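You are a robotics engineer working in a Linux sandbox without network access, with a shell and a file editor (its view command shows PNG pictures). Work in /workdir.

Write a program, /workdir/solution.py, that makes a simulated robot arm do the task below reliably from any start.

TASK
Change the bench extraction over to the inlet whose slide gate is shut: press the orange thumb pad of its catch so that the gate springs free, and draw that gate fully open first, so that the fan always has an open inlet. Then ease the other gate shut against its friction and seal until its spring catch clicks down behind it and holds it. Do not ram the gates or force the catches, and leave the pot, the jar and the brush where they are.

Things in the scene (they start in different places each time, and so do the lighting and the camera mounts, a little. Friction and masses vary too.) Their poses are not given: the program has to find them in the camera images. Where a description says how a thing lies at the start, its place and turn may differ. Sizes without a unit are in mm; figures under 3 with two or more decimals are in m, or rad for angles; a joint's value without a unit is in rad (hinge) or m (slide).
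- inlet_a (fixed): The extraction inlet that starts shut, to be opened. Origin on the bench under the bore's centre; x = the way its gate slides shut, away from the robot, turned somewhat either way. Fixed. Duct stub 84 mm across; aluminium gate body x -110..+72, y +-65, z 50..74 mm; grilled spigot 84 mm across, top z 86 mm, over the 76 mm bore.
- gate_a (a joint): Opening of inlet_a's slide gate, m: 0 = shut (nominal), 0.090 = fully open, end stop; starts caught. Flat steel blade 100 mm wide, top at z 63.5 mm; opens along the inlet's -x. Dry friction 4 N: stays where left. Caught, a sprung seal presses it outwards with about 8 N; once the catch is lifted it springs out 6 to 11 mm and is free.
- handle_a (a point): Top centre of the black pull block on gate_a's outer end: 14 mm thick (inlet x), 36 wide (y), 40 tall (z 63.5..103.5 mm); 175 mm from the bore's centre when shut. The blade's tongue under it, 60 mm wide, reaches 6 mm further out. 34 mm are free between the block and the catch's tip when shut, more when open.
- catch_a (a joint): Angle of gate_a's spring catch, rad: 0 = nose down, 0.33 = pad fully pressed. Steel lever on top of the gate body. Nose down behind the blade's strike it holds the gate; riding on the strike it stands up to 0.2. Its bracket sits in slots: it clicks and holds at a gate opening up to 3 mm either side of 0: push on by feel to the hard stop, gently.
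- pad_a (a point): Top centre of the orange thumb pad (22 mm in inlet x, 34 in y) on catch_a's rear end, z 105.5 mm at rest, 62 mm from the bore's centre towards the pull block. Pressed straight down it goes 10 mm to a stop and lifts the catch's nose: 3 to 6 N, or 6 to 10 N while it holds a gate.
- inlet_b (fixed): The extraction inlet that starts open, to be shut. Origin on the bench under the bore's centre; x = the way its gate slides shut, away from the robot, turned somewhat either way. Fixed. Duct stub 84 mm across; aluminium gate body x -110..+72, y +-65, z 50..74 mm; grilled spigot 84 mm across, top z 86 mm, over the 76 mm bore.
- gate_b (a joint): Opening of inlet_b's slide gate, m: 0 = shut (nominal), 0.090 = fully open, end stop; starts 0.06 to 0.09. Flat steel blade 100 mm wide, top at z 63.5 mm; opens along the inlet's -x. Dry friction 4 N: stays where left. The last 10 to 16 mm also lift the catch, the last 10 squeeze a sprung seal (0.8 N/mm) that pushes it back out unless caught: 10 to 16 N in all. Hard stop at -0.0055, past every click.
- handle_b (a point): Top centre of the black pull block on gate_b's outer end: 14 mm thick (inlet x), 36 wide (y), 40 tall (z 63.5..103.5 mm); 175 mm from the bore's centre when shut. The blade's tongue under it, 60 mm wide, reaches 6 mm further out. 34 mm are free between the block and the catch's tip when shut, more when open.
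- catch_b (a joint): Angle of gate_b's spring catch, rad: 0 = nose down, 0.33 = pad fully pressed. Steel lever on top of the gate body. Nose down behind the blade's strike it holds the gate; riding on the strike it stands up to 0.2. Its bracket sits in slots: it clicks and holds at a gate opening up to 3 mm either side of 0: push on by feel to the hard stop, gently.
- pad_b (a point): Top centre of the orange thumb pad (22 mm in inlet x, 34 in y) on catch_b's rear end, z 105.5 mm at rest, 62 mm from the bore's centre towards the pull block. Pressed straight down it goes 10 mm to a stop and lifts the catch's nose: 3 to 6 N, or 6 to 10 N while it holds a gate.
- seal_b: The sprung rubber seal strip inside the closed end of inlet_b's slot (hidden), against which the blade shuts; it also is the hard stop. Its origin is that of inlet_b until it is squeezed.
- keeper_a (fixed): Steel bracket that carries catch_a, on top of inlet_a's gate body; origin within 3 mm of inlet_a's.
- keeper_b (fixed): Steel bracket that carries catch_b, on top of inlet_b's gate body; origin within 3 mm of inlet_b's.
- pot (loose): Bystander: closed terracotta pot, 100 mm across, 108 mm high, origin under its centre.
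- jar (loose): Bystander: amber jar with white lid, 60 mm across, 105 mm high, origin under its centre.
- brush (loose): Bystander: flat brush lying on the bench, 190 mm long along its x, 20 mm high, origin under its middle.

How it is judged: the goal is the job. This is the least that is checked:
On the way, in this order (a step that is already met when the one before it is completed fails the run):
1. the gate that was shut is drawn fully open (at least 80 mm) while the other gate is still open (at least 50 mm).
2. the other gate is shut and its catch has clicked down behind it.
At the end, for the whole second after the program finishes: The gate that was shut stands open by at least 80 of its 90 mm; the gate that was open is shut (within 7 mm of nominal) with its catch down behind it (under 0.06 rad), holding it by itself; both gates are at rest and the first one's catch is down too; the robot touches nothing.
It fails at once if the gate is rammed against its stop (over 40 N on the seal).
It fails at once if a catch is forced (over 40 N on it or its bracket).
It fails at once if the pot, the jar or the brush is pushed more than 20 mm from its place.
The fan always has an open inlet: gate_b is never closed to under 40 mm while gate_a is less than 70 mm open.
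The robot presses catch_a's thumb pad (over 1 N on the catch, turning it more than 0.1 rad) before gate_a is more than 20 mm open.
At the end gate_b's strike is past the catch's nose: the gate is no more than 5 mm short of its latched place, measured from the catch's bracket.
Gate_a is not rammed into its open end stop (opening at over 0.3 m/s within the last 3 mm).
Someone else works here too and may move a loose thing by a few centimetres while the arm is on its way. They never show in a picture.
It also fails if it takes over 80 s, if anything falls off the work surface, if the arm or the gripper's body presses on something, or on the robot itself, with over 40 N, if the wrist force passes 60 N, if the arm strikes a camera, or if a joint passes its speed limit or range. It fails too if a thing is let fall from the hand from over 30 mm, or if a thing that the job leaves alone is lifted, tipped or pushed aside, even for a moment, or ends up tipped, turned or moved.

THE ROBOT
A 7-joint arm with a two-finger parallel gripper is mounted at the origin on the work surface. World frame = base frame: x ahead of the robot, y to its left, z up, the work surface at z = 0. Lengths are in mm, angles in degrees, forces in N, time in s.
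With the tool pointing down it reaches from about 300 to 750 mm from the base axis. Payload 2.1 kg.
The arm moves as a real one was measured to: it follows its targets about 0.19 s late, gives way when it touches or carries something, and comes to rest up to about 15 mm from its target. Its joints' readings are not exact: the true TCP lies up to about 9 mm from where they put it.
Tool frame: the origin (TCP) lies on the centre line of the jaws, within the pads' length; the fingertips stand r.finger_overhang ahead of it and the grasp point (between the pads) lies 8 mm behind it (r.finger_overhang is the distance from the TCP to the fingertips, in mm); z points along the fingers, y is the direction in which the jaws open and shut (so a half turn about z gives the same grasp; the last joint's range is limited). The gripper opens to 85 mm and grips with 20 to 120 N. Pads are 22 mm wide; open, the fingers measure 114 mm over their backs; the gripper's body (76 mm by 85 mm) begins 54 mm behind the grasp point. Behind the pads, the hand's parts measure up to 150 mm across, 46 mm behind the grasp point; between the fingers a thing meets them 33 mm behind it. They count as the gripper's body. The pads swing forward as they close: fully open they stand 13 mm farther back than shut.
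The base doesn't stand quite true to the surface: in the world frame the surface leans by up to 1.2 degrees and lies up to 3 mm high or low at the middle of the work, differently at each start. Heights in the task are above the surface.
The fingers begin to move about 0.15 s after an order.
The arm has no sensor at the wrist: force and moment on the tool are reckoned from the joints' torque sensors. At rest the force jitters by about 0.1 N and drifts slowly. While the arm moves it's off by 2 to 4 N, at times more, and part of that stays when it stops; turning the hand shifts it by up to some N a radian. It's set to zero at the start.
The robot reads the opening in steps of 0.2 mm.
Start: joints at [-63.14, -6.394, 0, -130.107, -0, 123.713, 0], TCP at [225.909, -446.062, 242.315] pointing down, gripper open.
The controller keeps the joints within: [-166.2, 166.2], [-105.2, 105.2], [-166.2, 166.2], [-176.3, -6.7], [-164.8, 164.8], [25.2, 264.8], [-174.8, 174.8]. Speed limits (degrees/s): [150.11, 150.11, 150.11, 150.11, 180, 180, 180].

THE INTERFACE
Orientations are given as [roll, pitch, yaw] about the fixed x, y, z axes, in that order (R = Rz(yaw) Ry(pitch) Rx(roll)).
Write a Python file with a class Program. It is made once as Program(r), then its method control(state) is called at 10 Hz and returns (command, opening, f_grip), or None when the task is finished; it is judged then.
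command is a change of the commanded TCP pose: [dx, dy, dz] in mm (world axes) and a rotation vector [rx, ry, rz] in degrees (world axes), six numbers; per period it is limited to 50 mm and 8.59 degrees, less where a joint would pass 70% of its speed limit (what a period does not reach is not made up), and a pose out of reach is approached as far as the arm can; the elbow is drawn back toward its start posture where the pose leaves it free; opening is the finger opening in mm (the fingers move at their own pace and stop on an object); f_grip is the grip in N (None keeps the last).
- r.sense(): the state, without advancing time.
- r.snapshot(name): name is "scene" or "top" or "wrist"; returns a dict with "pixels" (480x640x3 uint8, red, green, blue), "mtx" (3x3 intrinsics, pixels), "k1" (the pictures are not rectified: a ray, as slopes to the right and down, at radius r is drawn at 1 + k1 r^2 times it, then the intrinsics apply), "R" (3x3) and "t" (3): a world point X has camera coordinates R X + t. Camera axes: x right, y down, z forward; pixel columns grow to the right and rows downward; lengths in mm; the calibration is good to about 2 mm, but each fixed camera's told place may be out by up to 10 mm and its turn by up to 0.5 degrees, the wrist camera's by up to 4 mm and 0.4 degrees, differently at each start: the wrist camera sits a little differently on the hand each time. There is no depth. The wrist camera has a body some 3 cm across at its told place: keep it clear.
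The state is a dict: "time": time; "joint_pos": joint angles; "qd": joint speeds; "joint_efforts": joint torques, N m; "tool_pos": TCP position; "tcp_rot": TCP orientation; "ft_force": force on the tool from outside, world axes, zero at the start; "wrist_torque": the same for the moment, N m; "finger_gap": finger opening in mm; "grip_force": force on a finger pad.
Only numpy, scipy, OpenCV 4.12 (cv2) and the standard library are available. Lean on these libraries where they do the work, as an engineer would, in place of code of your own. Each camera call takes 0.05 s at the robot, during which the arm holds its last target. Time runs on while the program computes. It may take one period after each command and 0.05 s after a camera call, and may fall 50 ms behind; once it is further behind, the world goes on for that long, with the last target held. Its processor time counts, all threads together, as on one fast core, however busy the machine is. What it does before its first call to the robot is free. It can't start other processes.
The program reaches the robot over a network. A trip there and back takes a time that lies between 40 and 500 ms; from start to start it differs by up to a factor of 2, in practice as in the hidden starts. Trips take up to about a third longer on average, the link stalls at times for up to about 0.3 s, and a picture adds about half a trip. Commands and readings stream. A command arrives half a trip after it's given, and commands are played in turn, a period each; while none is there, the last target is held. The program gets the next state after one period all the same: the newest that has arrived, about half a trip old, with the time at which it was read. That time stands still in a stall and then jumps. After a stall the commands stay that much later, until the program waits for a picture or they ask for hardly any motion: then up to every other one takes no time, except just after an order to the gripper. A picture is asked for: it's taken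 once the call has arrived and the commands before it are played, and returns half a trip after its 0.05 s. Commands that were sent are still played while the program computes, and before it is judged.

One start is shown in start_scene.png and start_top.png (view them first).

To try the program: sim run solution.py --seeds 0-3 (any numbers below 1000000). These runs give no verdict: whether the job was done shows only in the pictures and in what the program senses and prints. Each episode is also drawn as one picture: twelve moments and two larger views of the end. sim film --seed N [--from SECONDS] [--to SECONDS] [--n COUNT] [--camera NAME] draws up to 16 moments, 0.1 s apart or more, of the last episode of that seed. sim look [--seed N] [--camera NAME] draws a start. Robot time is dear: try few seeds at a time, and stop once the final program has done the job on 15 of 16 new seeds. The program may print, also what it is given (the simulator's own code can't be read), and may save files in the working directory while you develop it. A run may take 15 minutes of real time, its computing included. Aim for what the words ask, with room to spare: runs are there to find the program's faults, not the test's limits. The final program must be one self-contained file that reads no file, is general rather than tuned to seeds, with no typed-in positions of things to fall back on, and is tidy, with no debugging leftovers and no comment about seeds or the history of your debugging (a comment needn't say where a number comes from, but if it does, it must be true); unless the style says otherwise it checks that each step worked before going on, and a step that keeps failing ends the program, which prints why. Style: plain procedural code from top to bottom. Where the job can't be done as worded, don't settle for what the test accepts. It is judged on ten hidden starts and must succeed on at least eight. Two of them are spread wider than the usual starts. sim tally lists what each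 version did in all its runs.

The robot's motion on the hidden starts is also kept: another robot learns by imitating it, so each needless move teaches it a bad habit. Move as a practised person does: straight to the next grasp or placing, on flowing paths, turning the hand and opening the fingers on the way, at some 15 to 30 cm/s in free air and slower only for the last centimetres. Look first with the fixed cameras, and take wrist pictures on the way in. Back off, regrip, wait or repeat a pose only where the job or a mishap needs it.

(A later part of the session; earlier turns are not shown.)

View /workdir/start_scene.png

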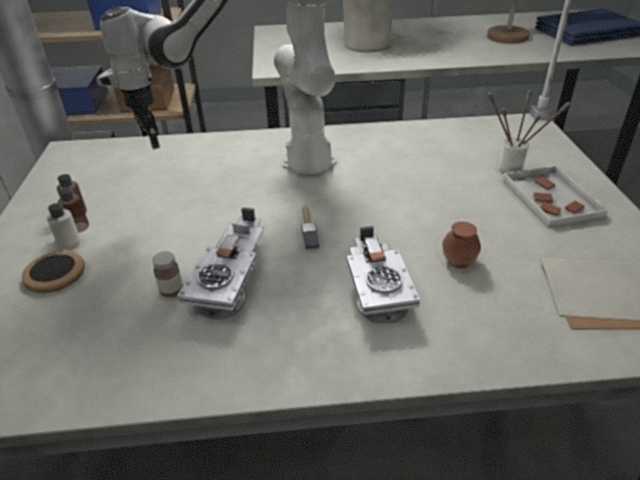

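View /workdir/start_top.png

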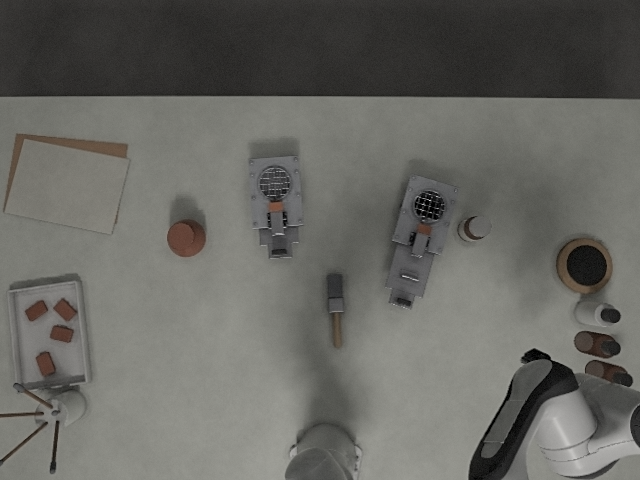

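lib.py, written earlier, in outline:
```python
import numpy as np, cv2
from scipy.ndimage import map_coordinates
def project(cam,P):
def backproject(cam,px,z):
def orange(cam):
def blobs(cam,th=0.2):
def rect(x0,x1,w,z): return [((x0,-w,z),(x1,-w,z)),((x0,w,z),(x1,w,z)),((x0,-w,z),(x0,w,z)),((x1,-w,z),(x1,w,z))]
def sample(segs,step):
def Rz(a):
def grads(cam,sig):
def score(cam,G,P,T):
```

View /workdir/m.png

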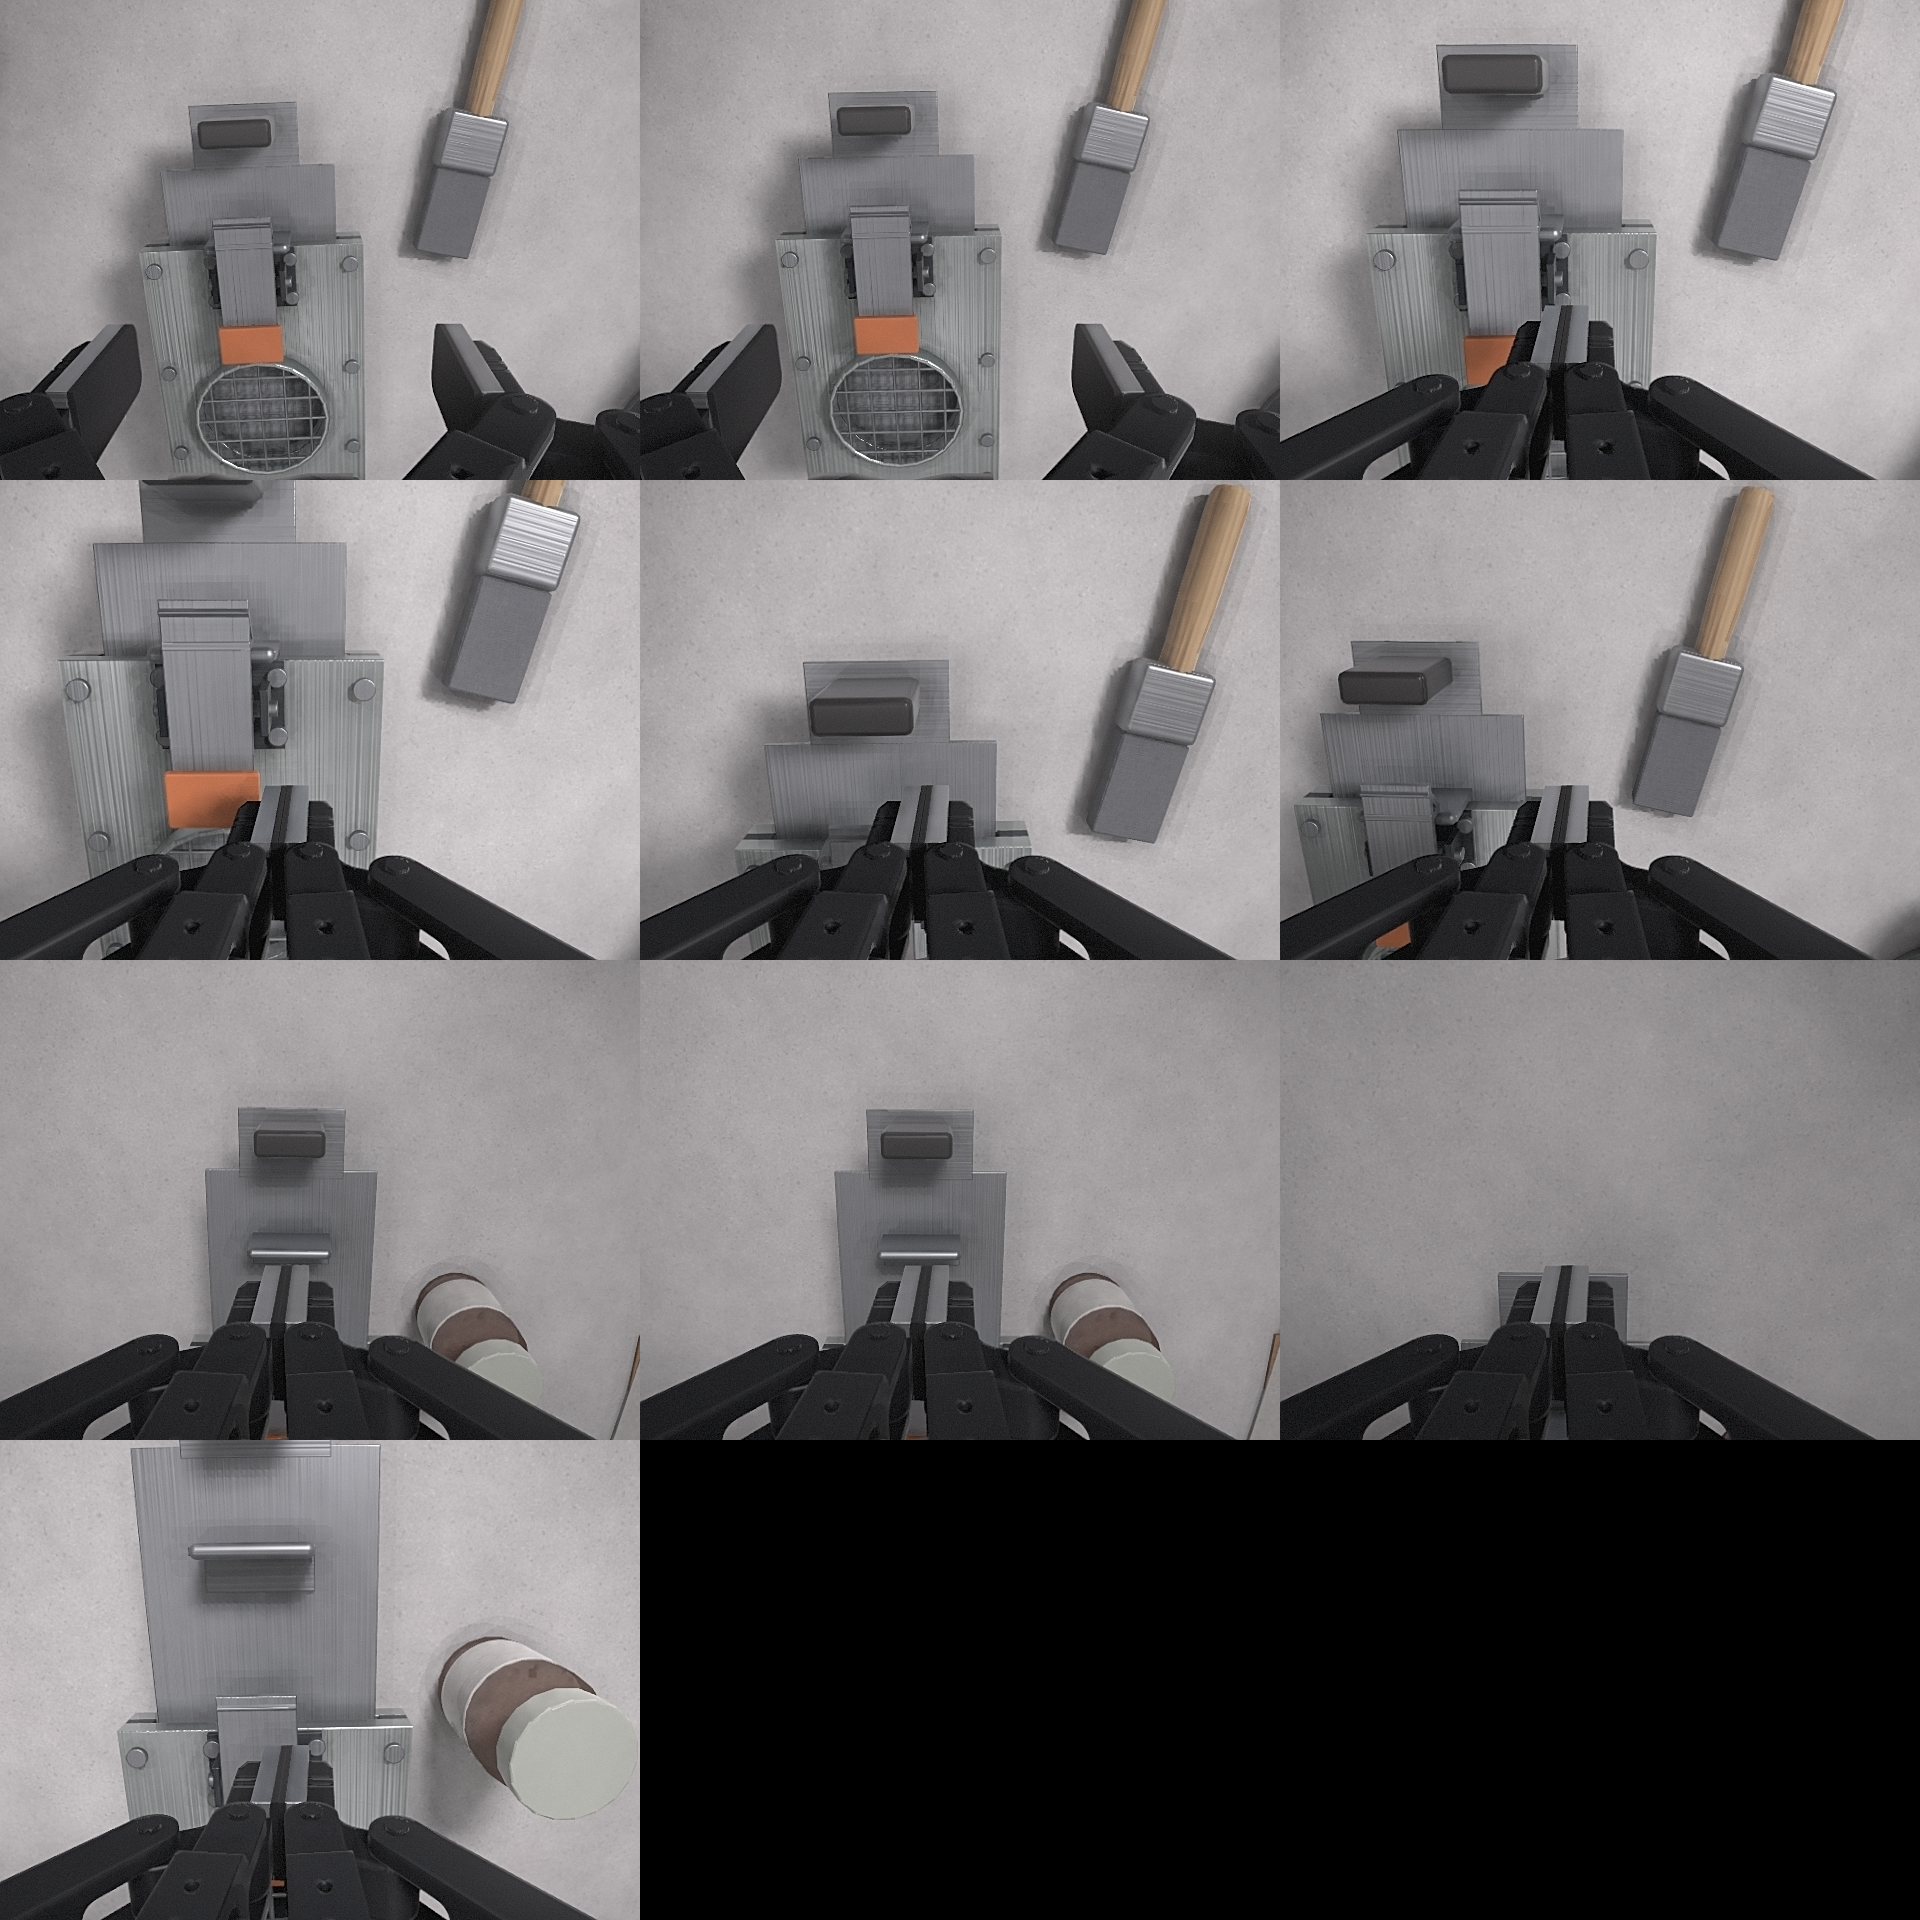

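```bash
cd /workdir; cat > geo.py <<'E'
from lib import *
import pickle
from scipy.spatial.transform import Rotation as Ro
np.set_printoptions(precision=2,suppress=True,linewidth=200)
log,pics,inl=pickle.load(open('data/ex1_637.pkl','rb'))
st=pics[2][2]; c=pics[2][1]
for k in (2,3,4,5):
    c=pics[k][1]; st=pics[k][2]
    Rt=Ro.from_euler('xyz',st['tcp_rot'],degrees=True).as_matrix()
    print(Rt.T@(-c['R'].T@c['t']-st['tool_pos']), (c['R']@Rt).round(4).ravel())
    print(project(c,st['tool_pos']+np.array([[-11,0,11],[-11,-7,11],[-11,7,11],[-11,-42.5,-2],[-11,42.5,-2.]])@Rt.T).ravel())
a=cv2.resize(pics[2][1]['pixels'][60:480,100:500,::-1],None,fx=2.6,fy=2.6,interpolation=cv2.INTER_CUBIC)
b=cv2.resize(pics[5][1]['pixels'][280:385,230:340,::-1],None,fx=8,fy=8,interpolation=cv2.INTER_CUBIC)
b=np.vstack([b,np.zeros((a.shape[0]-b.shape[0],b.shape[1],3),np.uint8)])
cv2.imwrite('z.png',np.hstack([a,b]))
E
python3 geo.py
```

View /workdir/z.png

```text
[ -69.77   -7.03 -130.07] [ 0.   -1.    0.    0.96  0.   -0.27  0.27  0.    0.96]
[297.59 296.04 320.59 296.03 274.6  296.03 447.23 313.66 144.66 313.61]
[ -69.75   -7.02 -130.09] [ 0.   -1.   -0.    0.96  0.   -0.28  0.28  0.    0.96]
[297.39 295.79 320.39 295.77 274.41 295.78 447.   313.38 144.47 313.37]
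[ -69.74   -7.05 -130.08] [ 0.   -1.    0.    0.96  0.   -0.28  0.28  0.    0.96]
[297.34 295.82 320.34 295.81 274.36 295.81 446.96 313.42 144.4  313.39]
[ -69.76   -7.02 -130.07] [ 0.   -1.    0.    0.96  0.   -0.27  0.27  0.    0.96]
[297.7  296.08 320.7  296.07 274.72 296.07 447.35 313.73 144.77 313.62]
```

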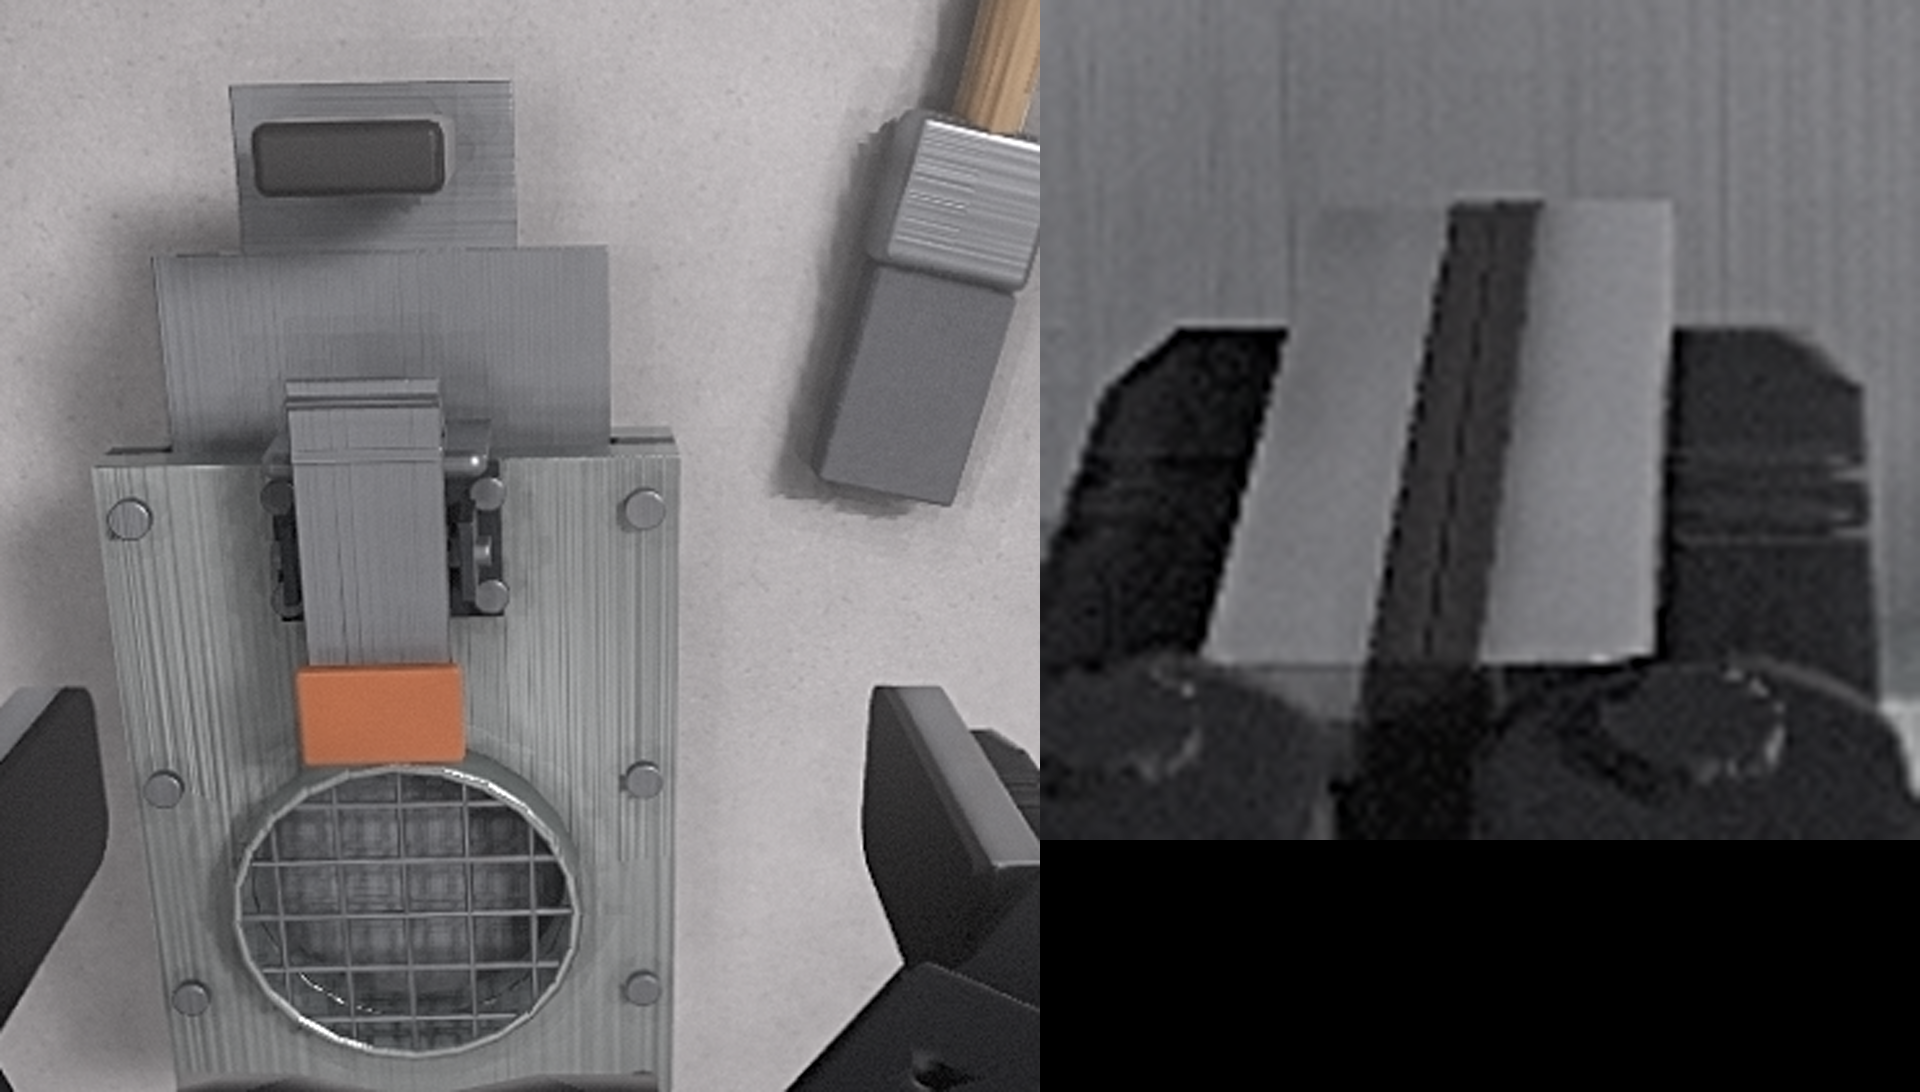

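```bash
cd /workdir; cat > w.py <<'E'
from lib import *
import pickle
from scipy.spatial.transform import Rotation as Ro
from scipy.optimize import least_squares
np.set_printoptions(precision=2,suppress=True,linewidth=200)
log,pics,inl=pickle.load(open('data/ex1_637.pkl','rb'))
c=pics[2][1]
Z=lambda u,v:np.array([100+(u+.5)/2.6-.5,60+(v+.5)/2.6-.5])
pts=[((-110,65,74),(93,467)),((-110,-65,74),(680,456)),((-188,30,63.5),(229,85)),((-188,-30,63.5),(512,80)),((-73,17,105.5),(297,668)),((-73,-17,105.5),(462,664)),((-51,17,105.5),(303,765)),((-51,-17,105.5),(466,760)),((-175,0,103.5),(348,158)),((0,0,86),(407,910))]
P=np.array([p for p,_ in pts],float);U=np.array([Z(*u) for _,u in pts])
def f(q):
    Q=P.copy();Q[[2,3,8],0]-=q[6];Q[4:8,0]-=q[7]
    return (project(c,Ro.from_rotvec(q[3:6]).apply(Q)+q[:3])-U).ravel()
s=least_squares(f,[637,-77,0,0,0,.3,0,0]);print(s.x,np.degrees(s.x[3:6]),s.fun);q=s.x
R=Ro.from_rotvec(q[3:6]).as_matrix()
def local(c): return dict(c,R=c['R']@R,t=c['R']@q[:3]+c['t'])
L=local(c)
for n,u,z in [('shoulder',(153,257),63.5),('shoulder',(608,246),63.5),('tip',(286,381),100),('tip',(438,378),100),('tip',(286,381),95),('lev',(308,660),100),('lev',(450,660),100),('bolt',(128,520),77),('bolt',(644,509),77),('bolt',(163,790),77),('bolt',(643,779),77),('bolt',(190,998),77),('rim',(237,912),86),('rim',(579,908),86),('h',(253,158),103.5),('h',(443,158),103.5),('h',(348,121),103.5),('h',(348,195),103.5)]: print(n,backproject(L,Z(*u),z))
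ims=[]
for k in (3,4,5,6):
    im=pics[k][1]['pixels'][...,::-1].copy(); im=cv2.resize(im,None,fx=1.5,fy=1.5)
    for a,b in BODY+GATE+rect(-73,-51,17,105.5)+rect(-134,-73,15,100):
        u=(project(local(pics[k][1]),np.array([a,b],float))*1.5).round().astype(int); cv2.line(im,tuple(u[0]),tuple(u[1]),(0,255,0),1)
    ims.append(im)
cv2.imwrite('m.png',np.vstack([np.hstack(ims[:2]),np.hstack(ims[2:])]))
ims=[pickle.load(open(f'data/fix_{i}.pkl','rb'))['wrist']['pixels'][290:440,:,::-1] for i in range(1,13)]
cv2.imwrite('z.png',np.vstack([np.hstack(ims[i:i+3]) for i in (0,3,6,9)]+[cv2.resize(np.hstack([ims[1][15:135,20:180],ims[1][15:135,400:560]]),None,fx=6,fy=6,interpolation=cv2.INTER_CUBIC)]))
E
python3 w.py
```

View /workdir/m.png

View /workdir/z.png

```text
[630.   -89.79 161.92   2.88   0.41   0.32   2.71 -18.44] [165.03  23.64  18.47] [-5.62  3.27 -4.84 -4.04  0.1  -3.46  2.42  0.21  6.68  3.49 -4.13  0.42  6.15 -0.49 -4.34 -3.92  5.61  3.52 -1.57  1.1 ]
shoulder [-154.47   46.73   63.5 ]
shoulder [-155.4   -48.91   63.5 ]
tip [-127.52   20.35  100.  ]
tip [-126.9   -15.71  100.  ]
tip [-127.64   20.51   95.  ]
lev [-60.29  18.52 100.  ]
lev [-57.27 -15.93 100.  ]
bolt [-99.61  55.83  77.  ]
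bolt [-95.04 -59.86  77.  ]
bolt [-39.34  52.28  77.  ]
bolt [-29.65 -58.02  77.  ]
bolt [ 9.68 49.71 77.  ]
rim [-5.35 38.42 86.  ]
rim [  4.78 -43.43  86.  ]
h [-179.86   25.46  103.5 ]
h [-179.92  -19.44  103.5 ]
h [-188.56    3.01  103.5 ]
h [-171.15    3.72  103.5 ]
```

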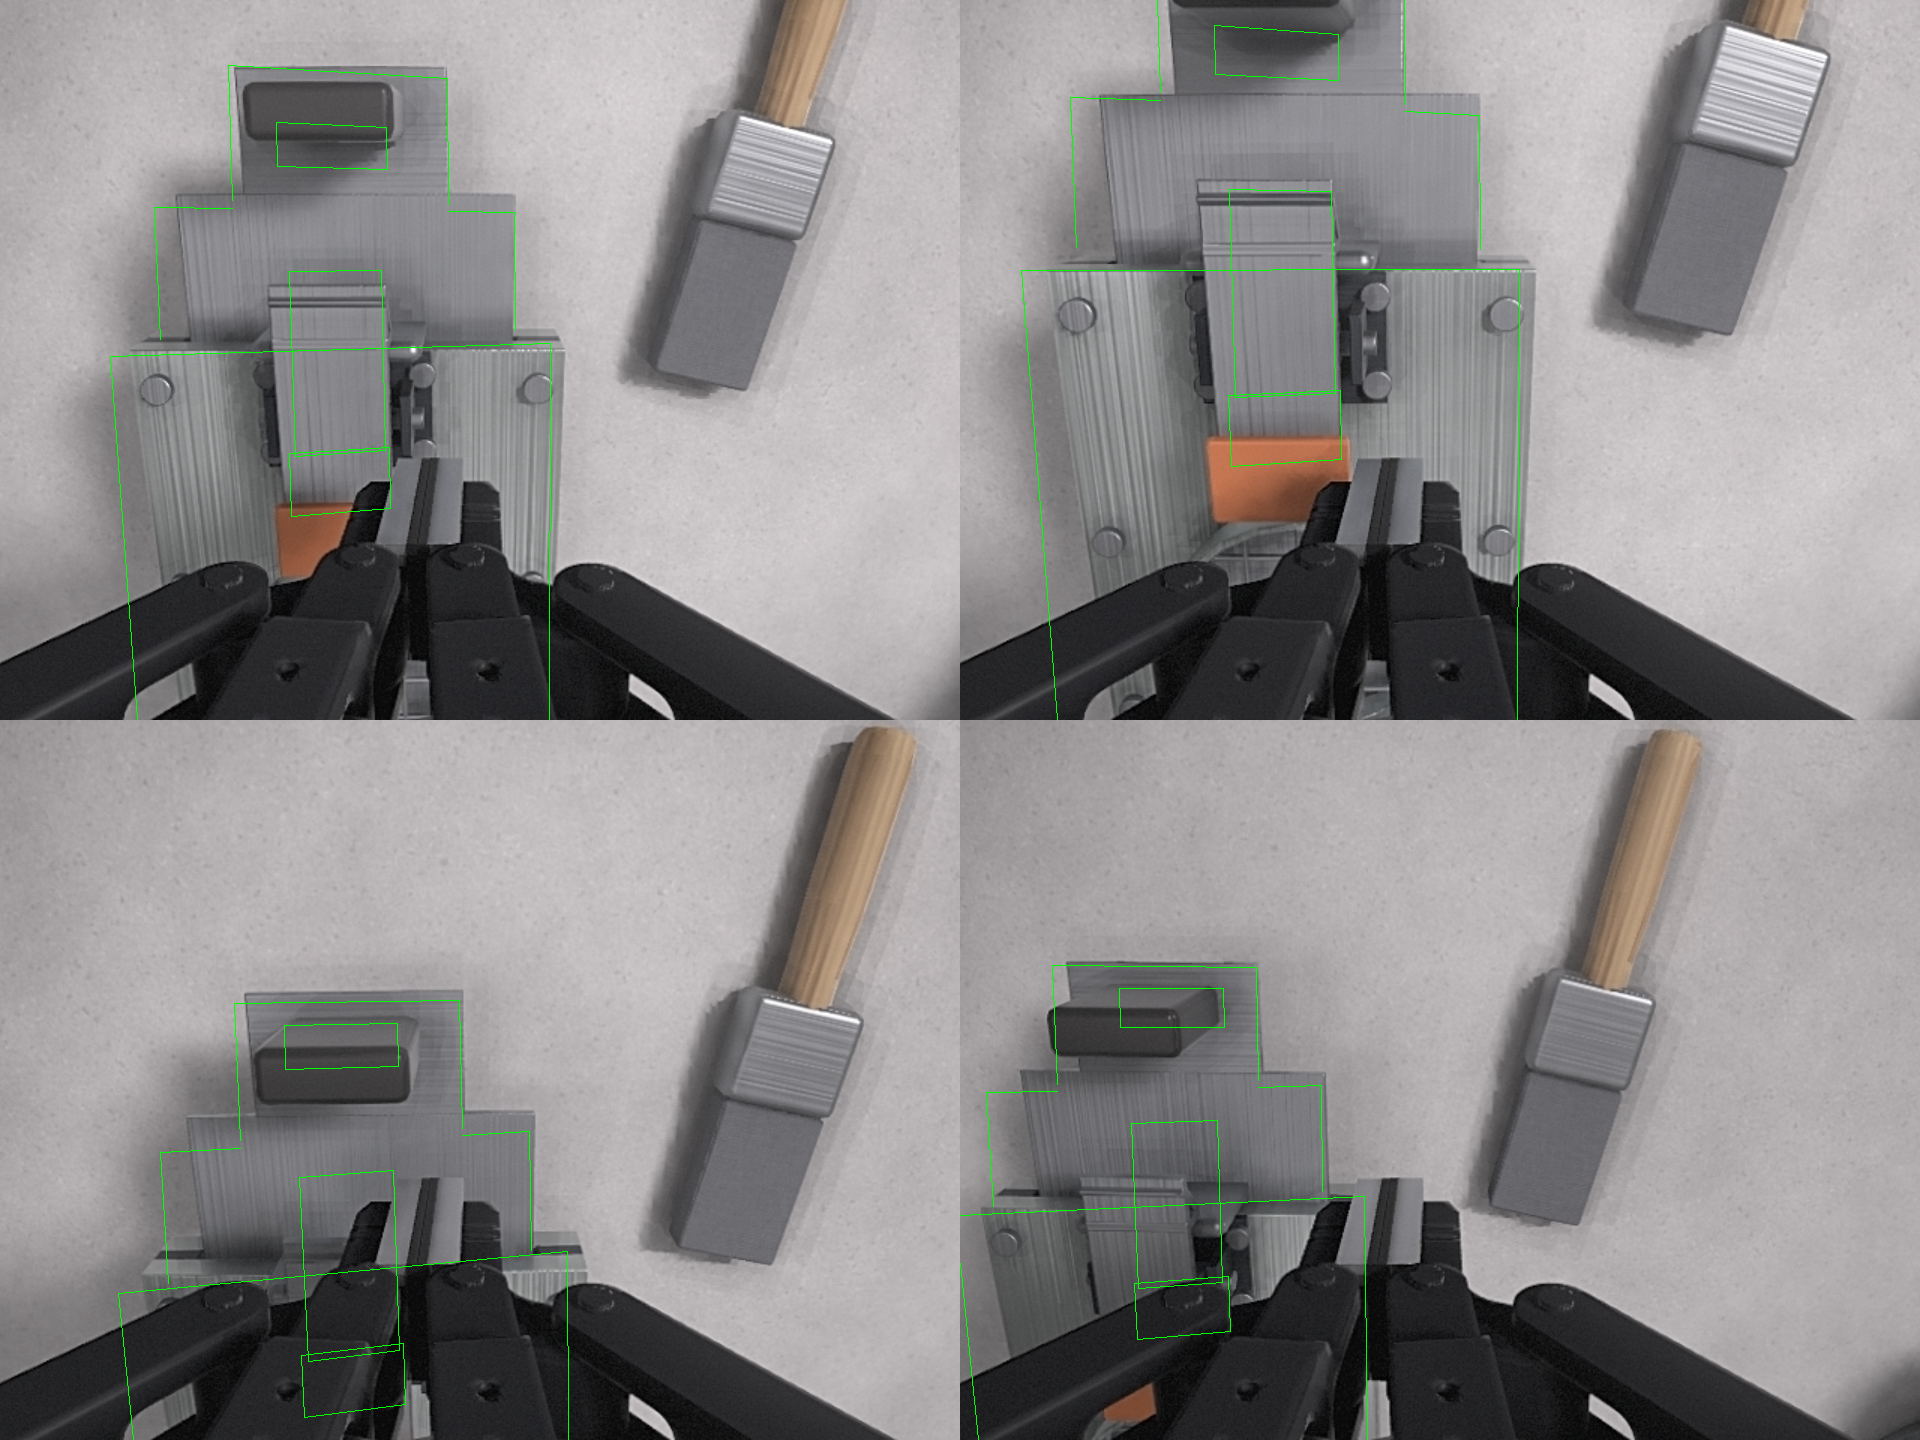

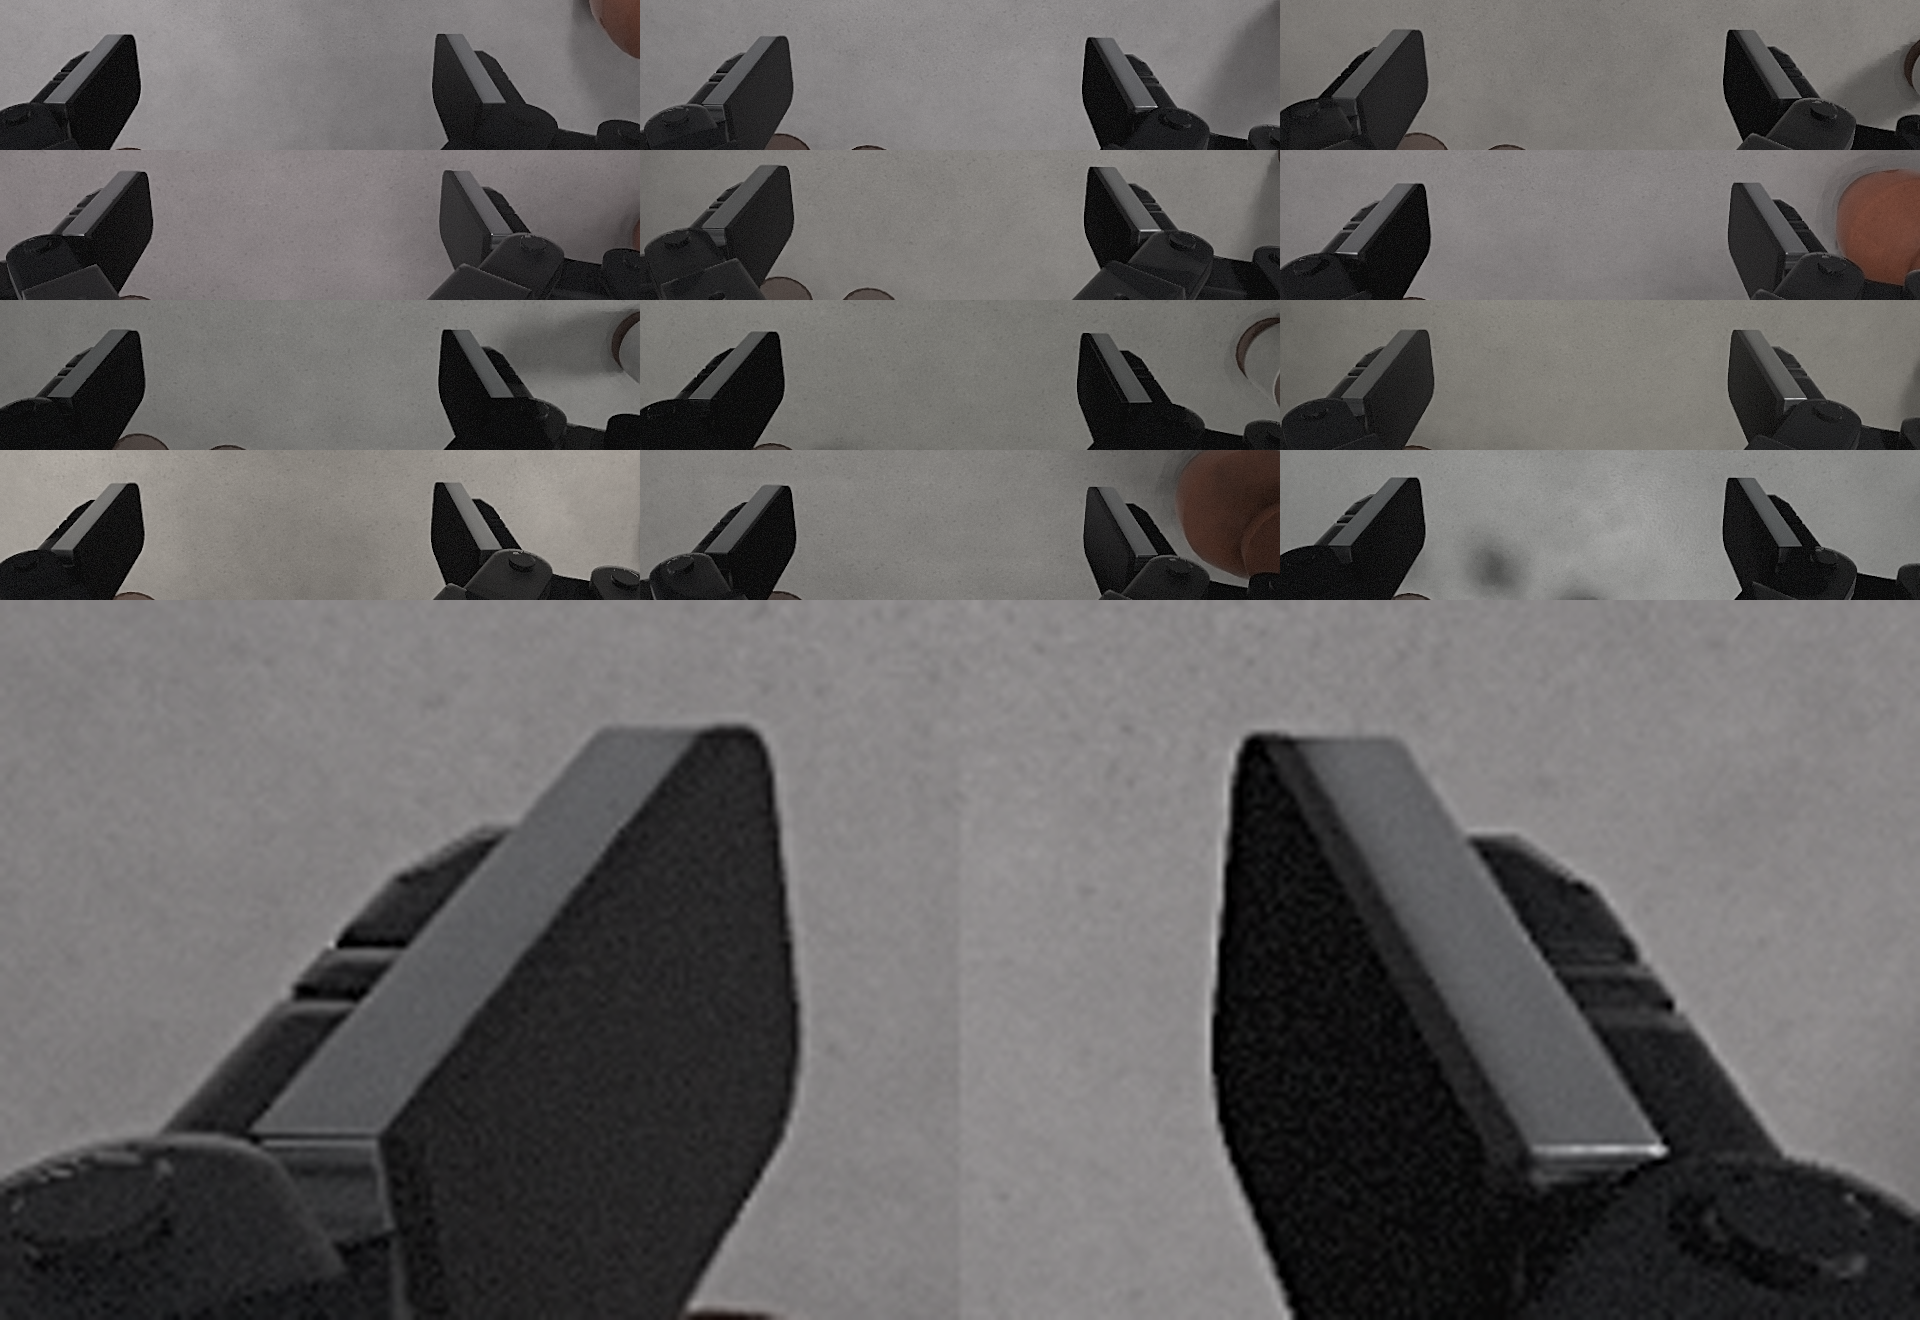

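```bash
cd /workdir; sed -i 's/^def f(q):/P[:,1]*=-1\ndef f(q):/' w.py; python3 w.py
```

View /workdir/m.png

```text
[ 649.28 -106.39   -6.81   -0.02    0.03    0.29    2.74    2.01] [-1.33  1.45 16.74] [ 0.1  -0.23 -0.57 -0.52 -0.02 -0.22  0.25 -0.29 -0.11  0.48 -0.38  0.68  0.81 -0.92 -0.31 -0.33  0.12  0.44  0.1   0.88]
shoulder [-154.56  -49.82   63.5 ]
shoulder [-155.08   50.04   63.5 ]
tip [-134.96  -15.4   100.  ]
tip [-134.96   14.5   100.  ]
tip [-133.73  -16.41   95.  ]
lev [-74.38 -15.62 100.  ]
lev [-73.68  14.32 100.  ]
bolt [-98.29 -57.72  77.  ]
bolt [-98.41  57.11  77.  ]
bolt [-29.51 -57.67  77.  ]
bolt [-29.62  57.22  77.  ]
bolt [ 31.56 -58.01  77.  ]
rim [ -1.08 -40.79  86.  ]
rim [ 0.01 41.26 86.  ]
h [-178.29  -17.57  103.5 ]
h [-177.64   17.48  103.5 ]
h [-184.6     0.36  103.5 ]
h [-171.19   -0.46  103.5 ]
```

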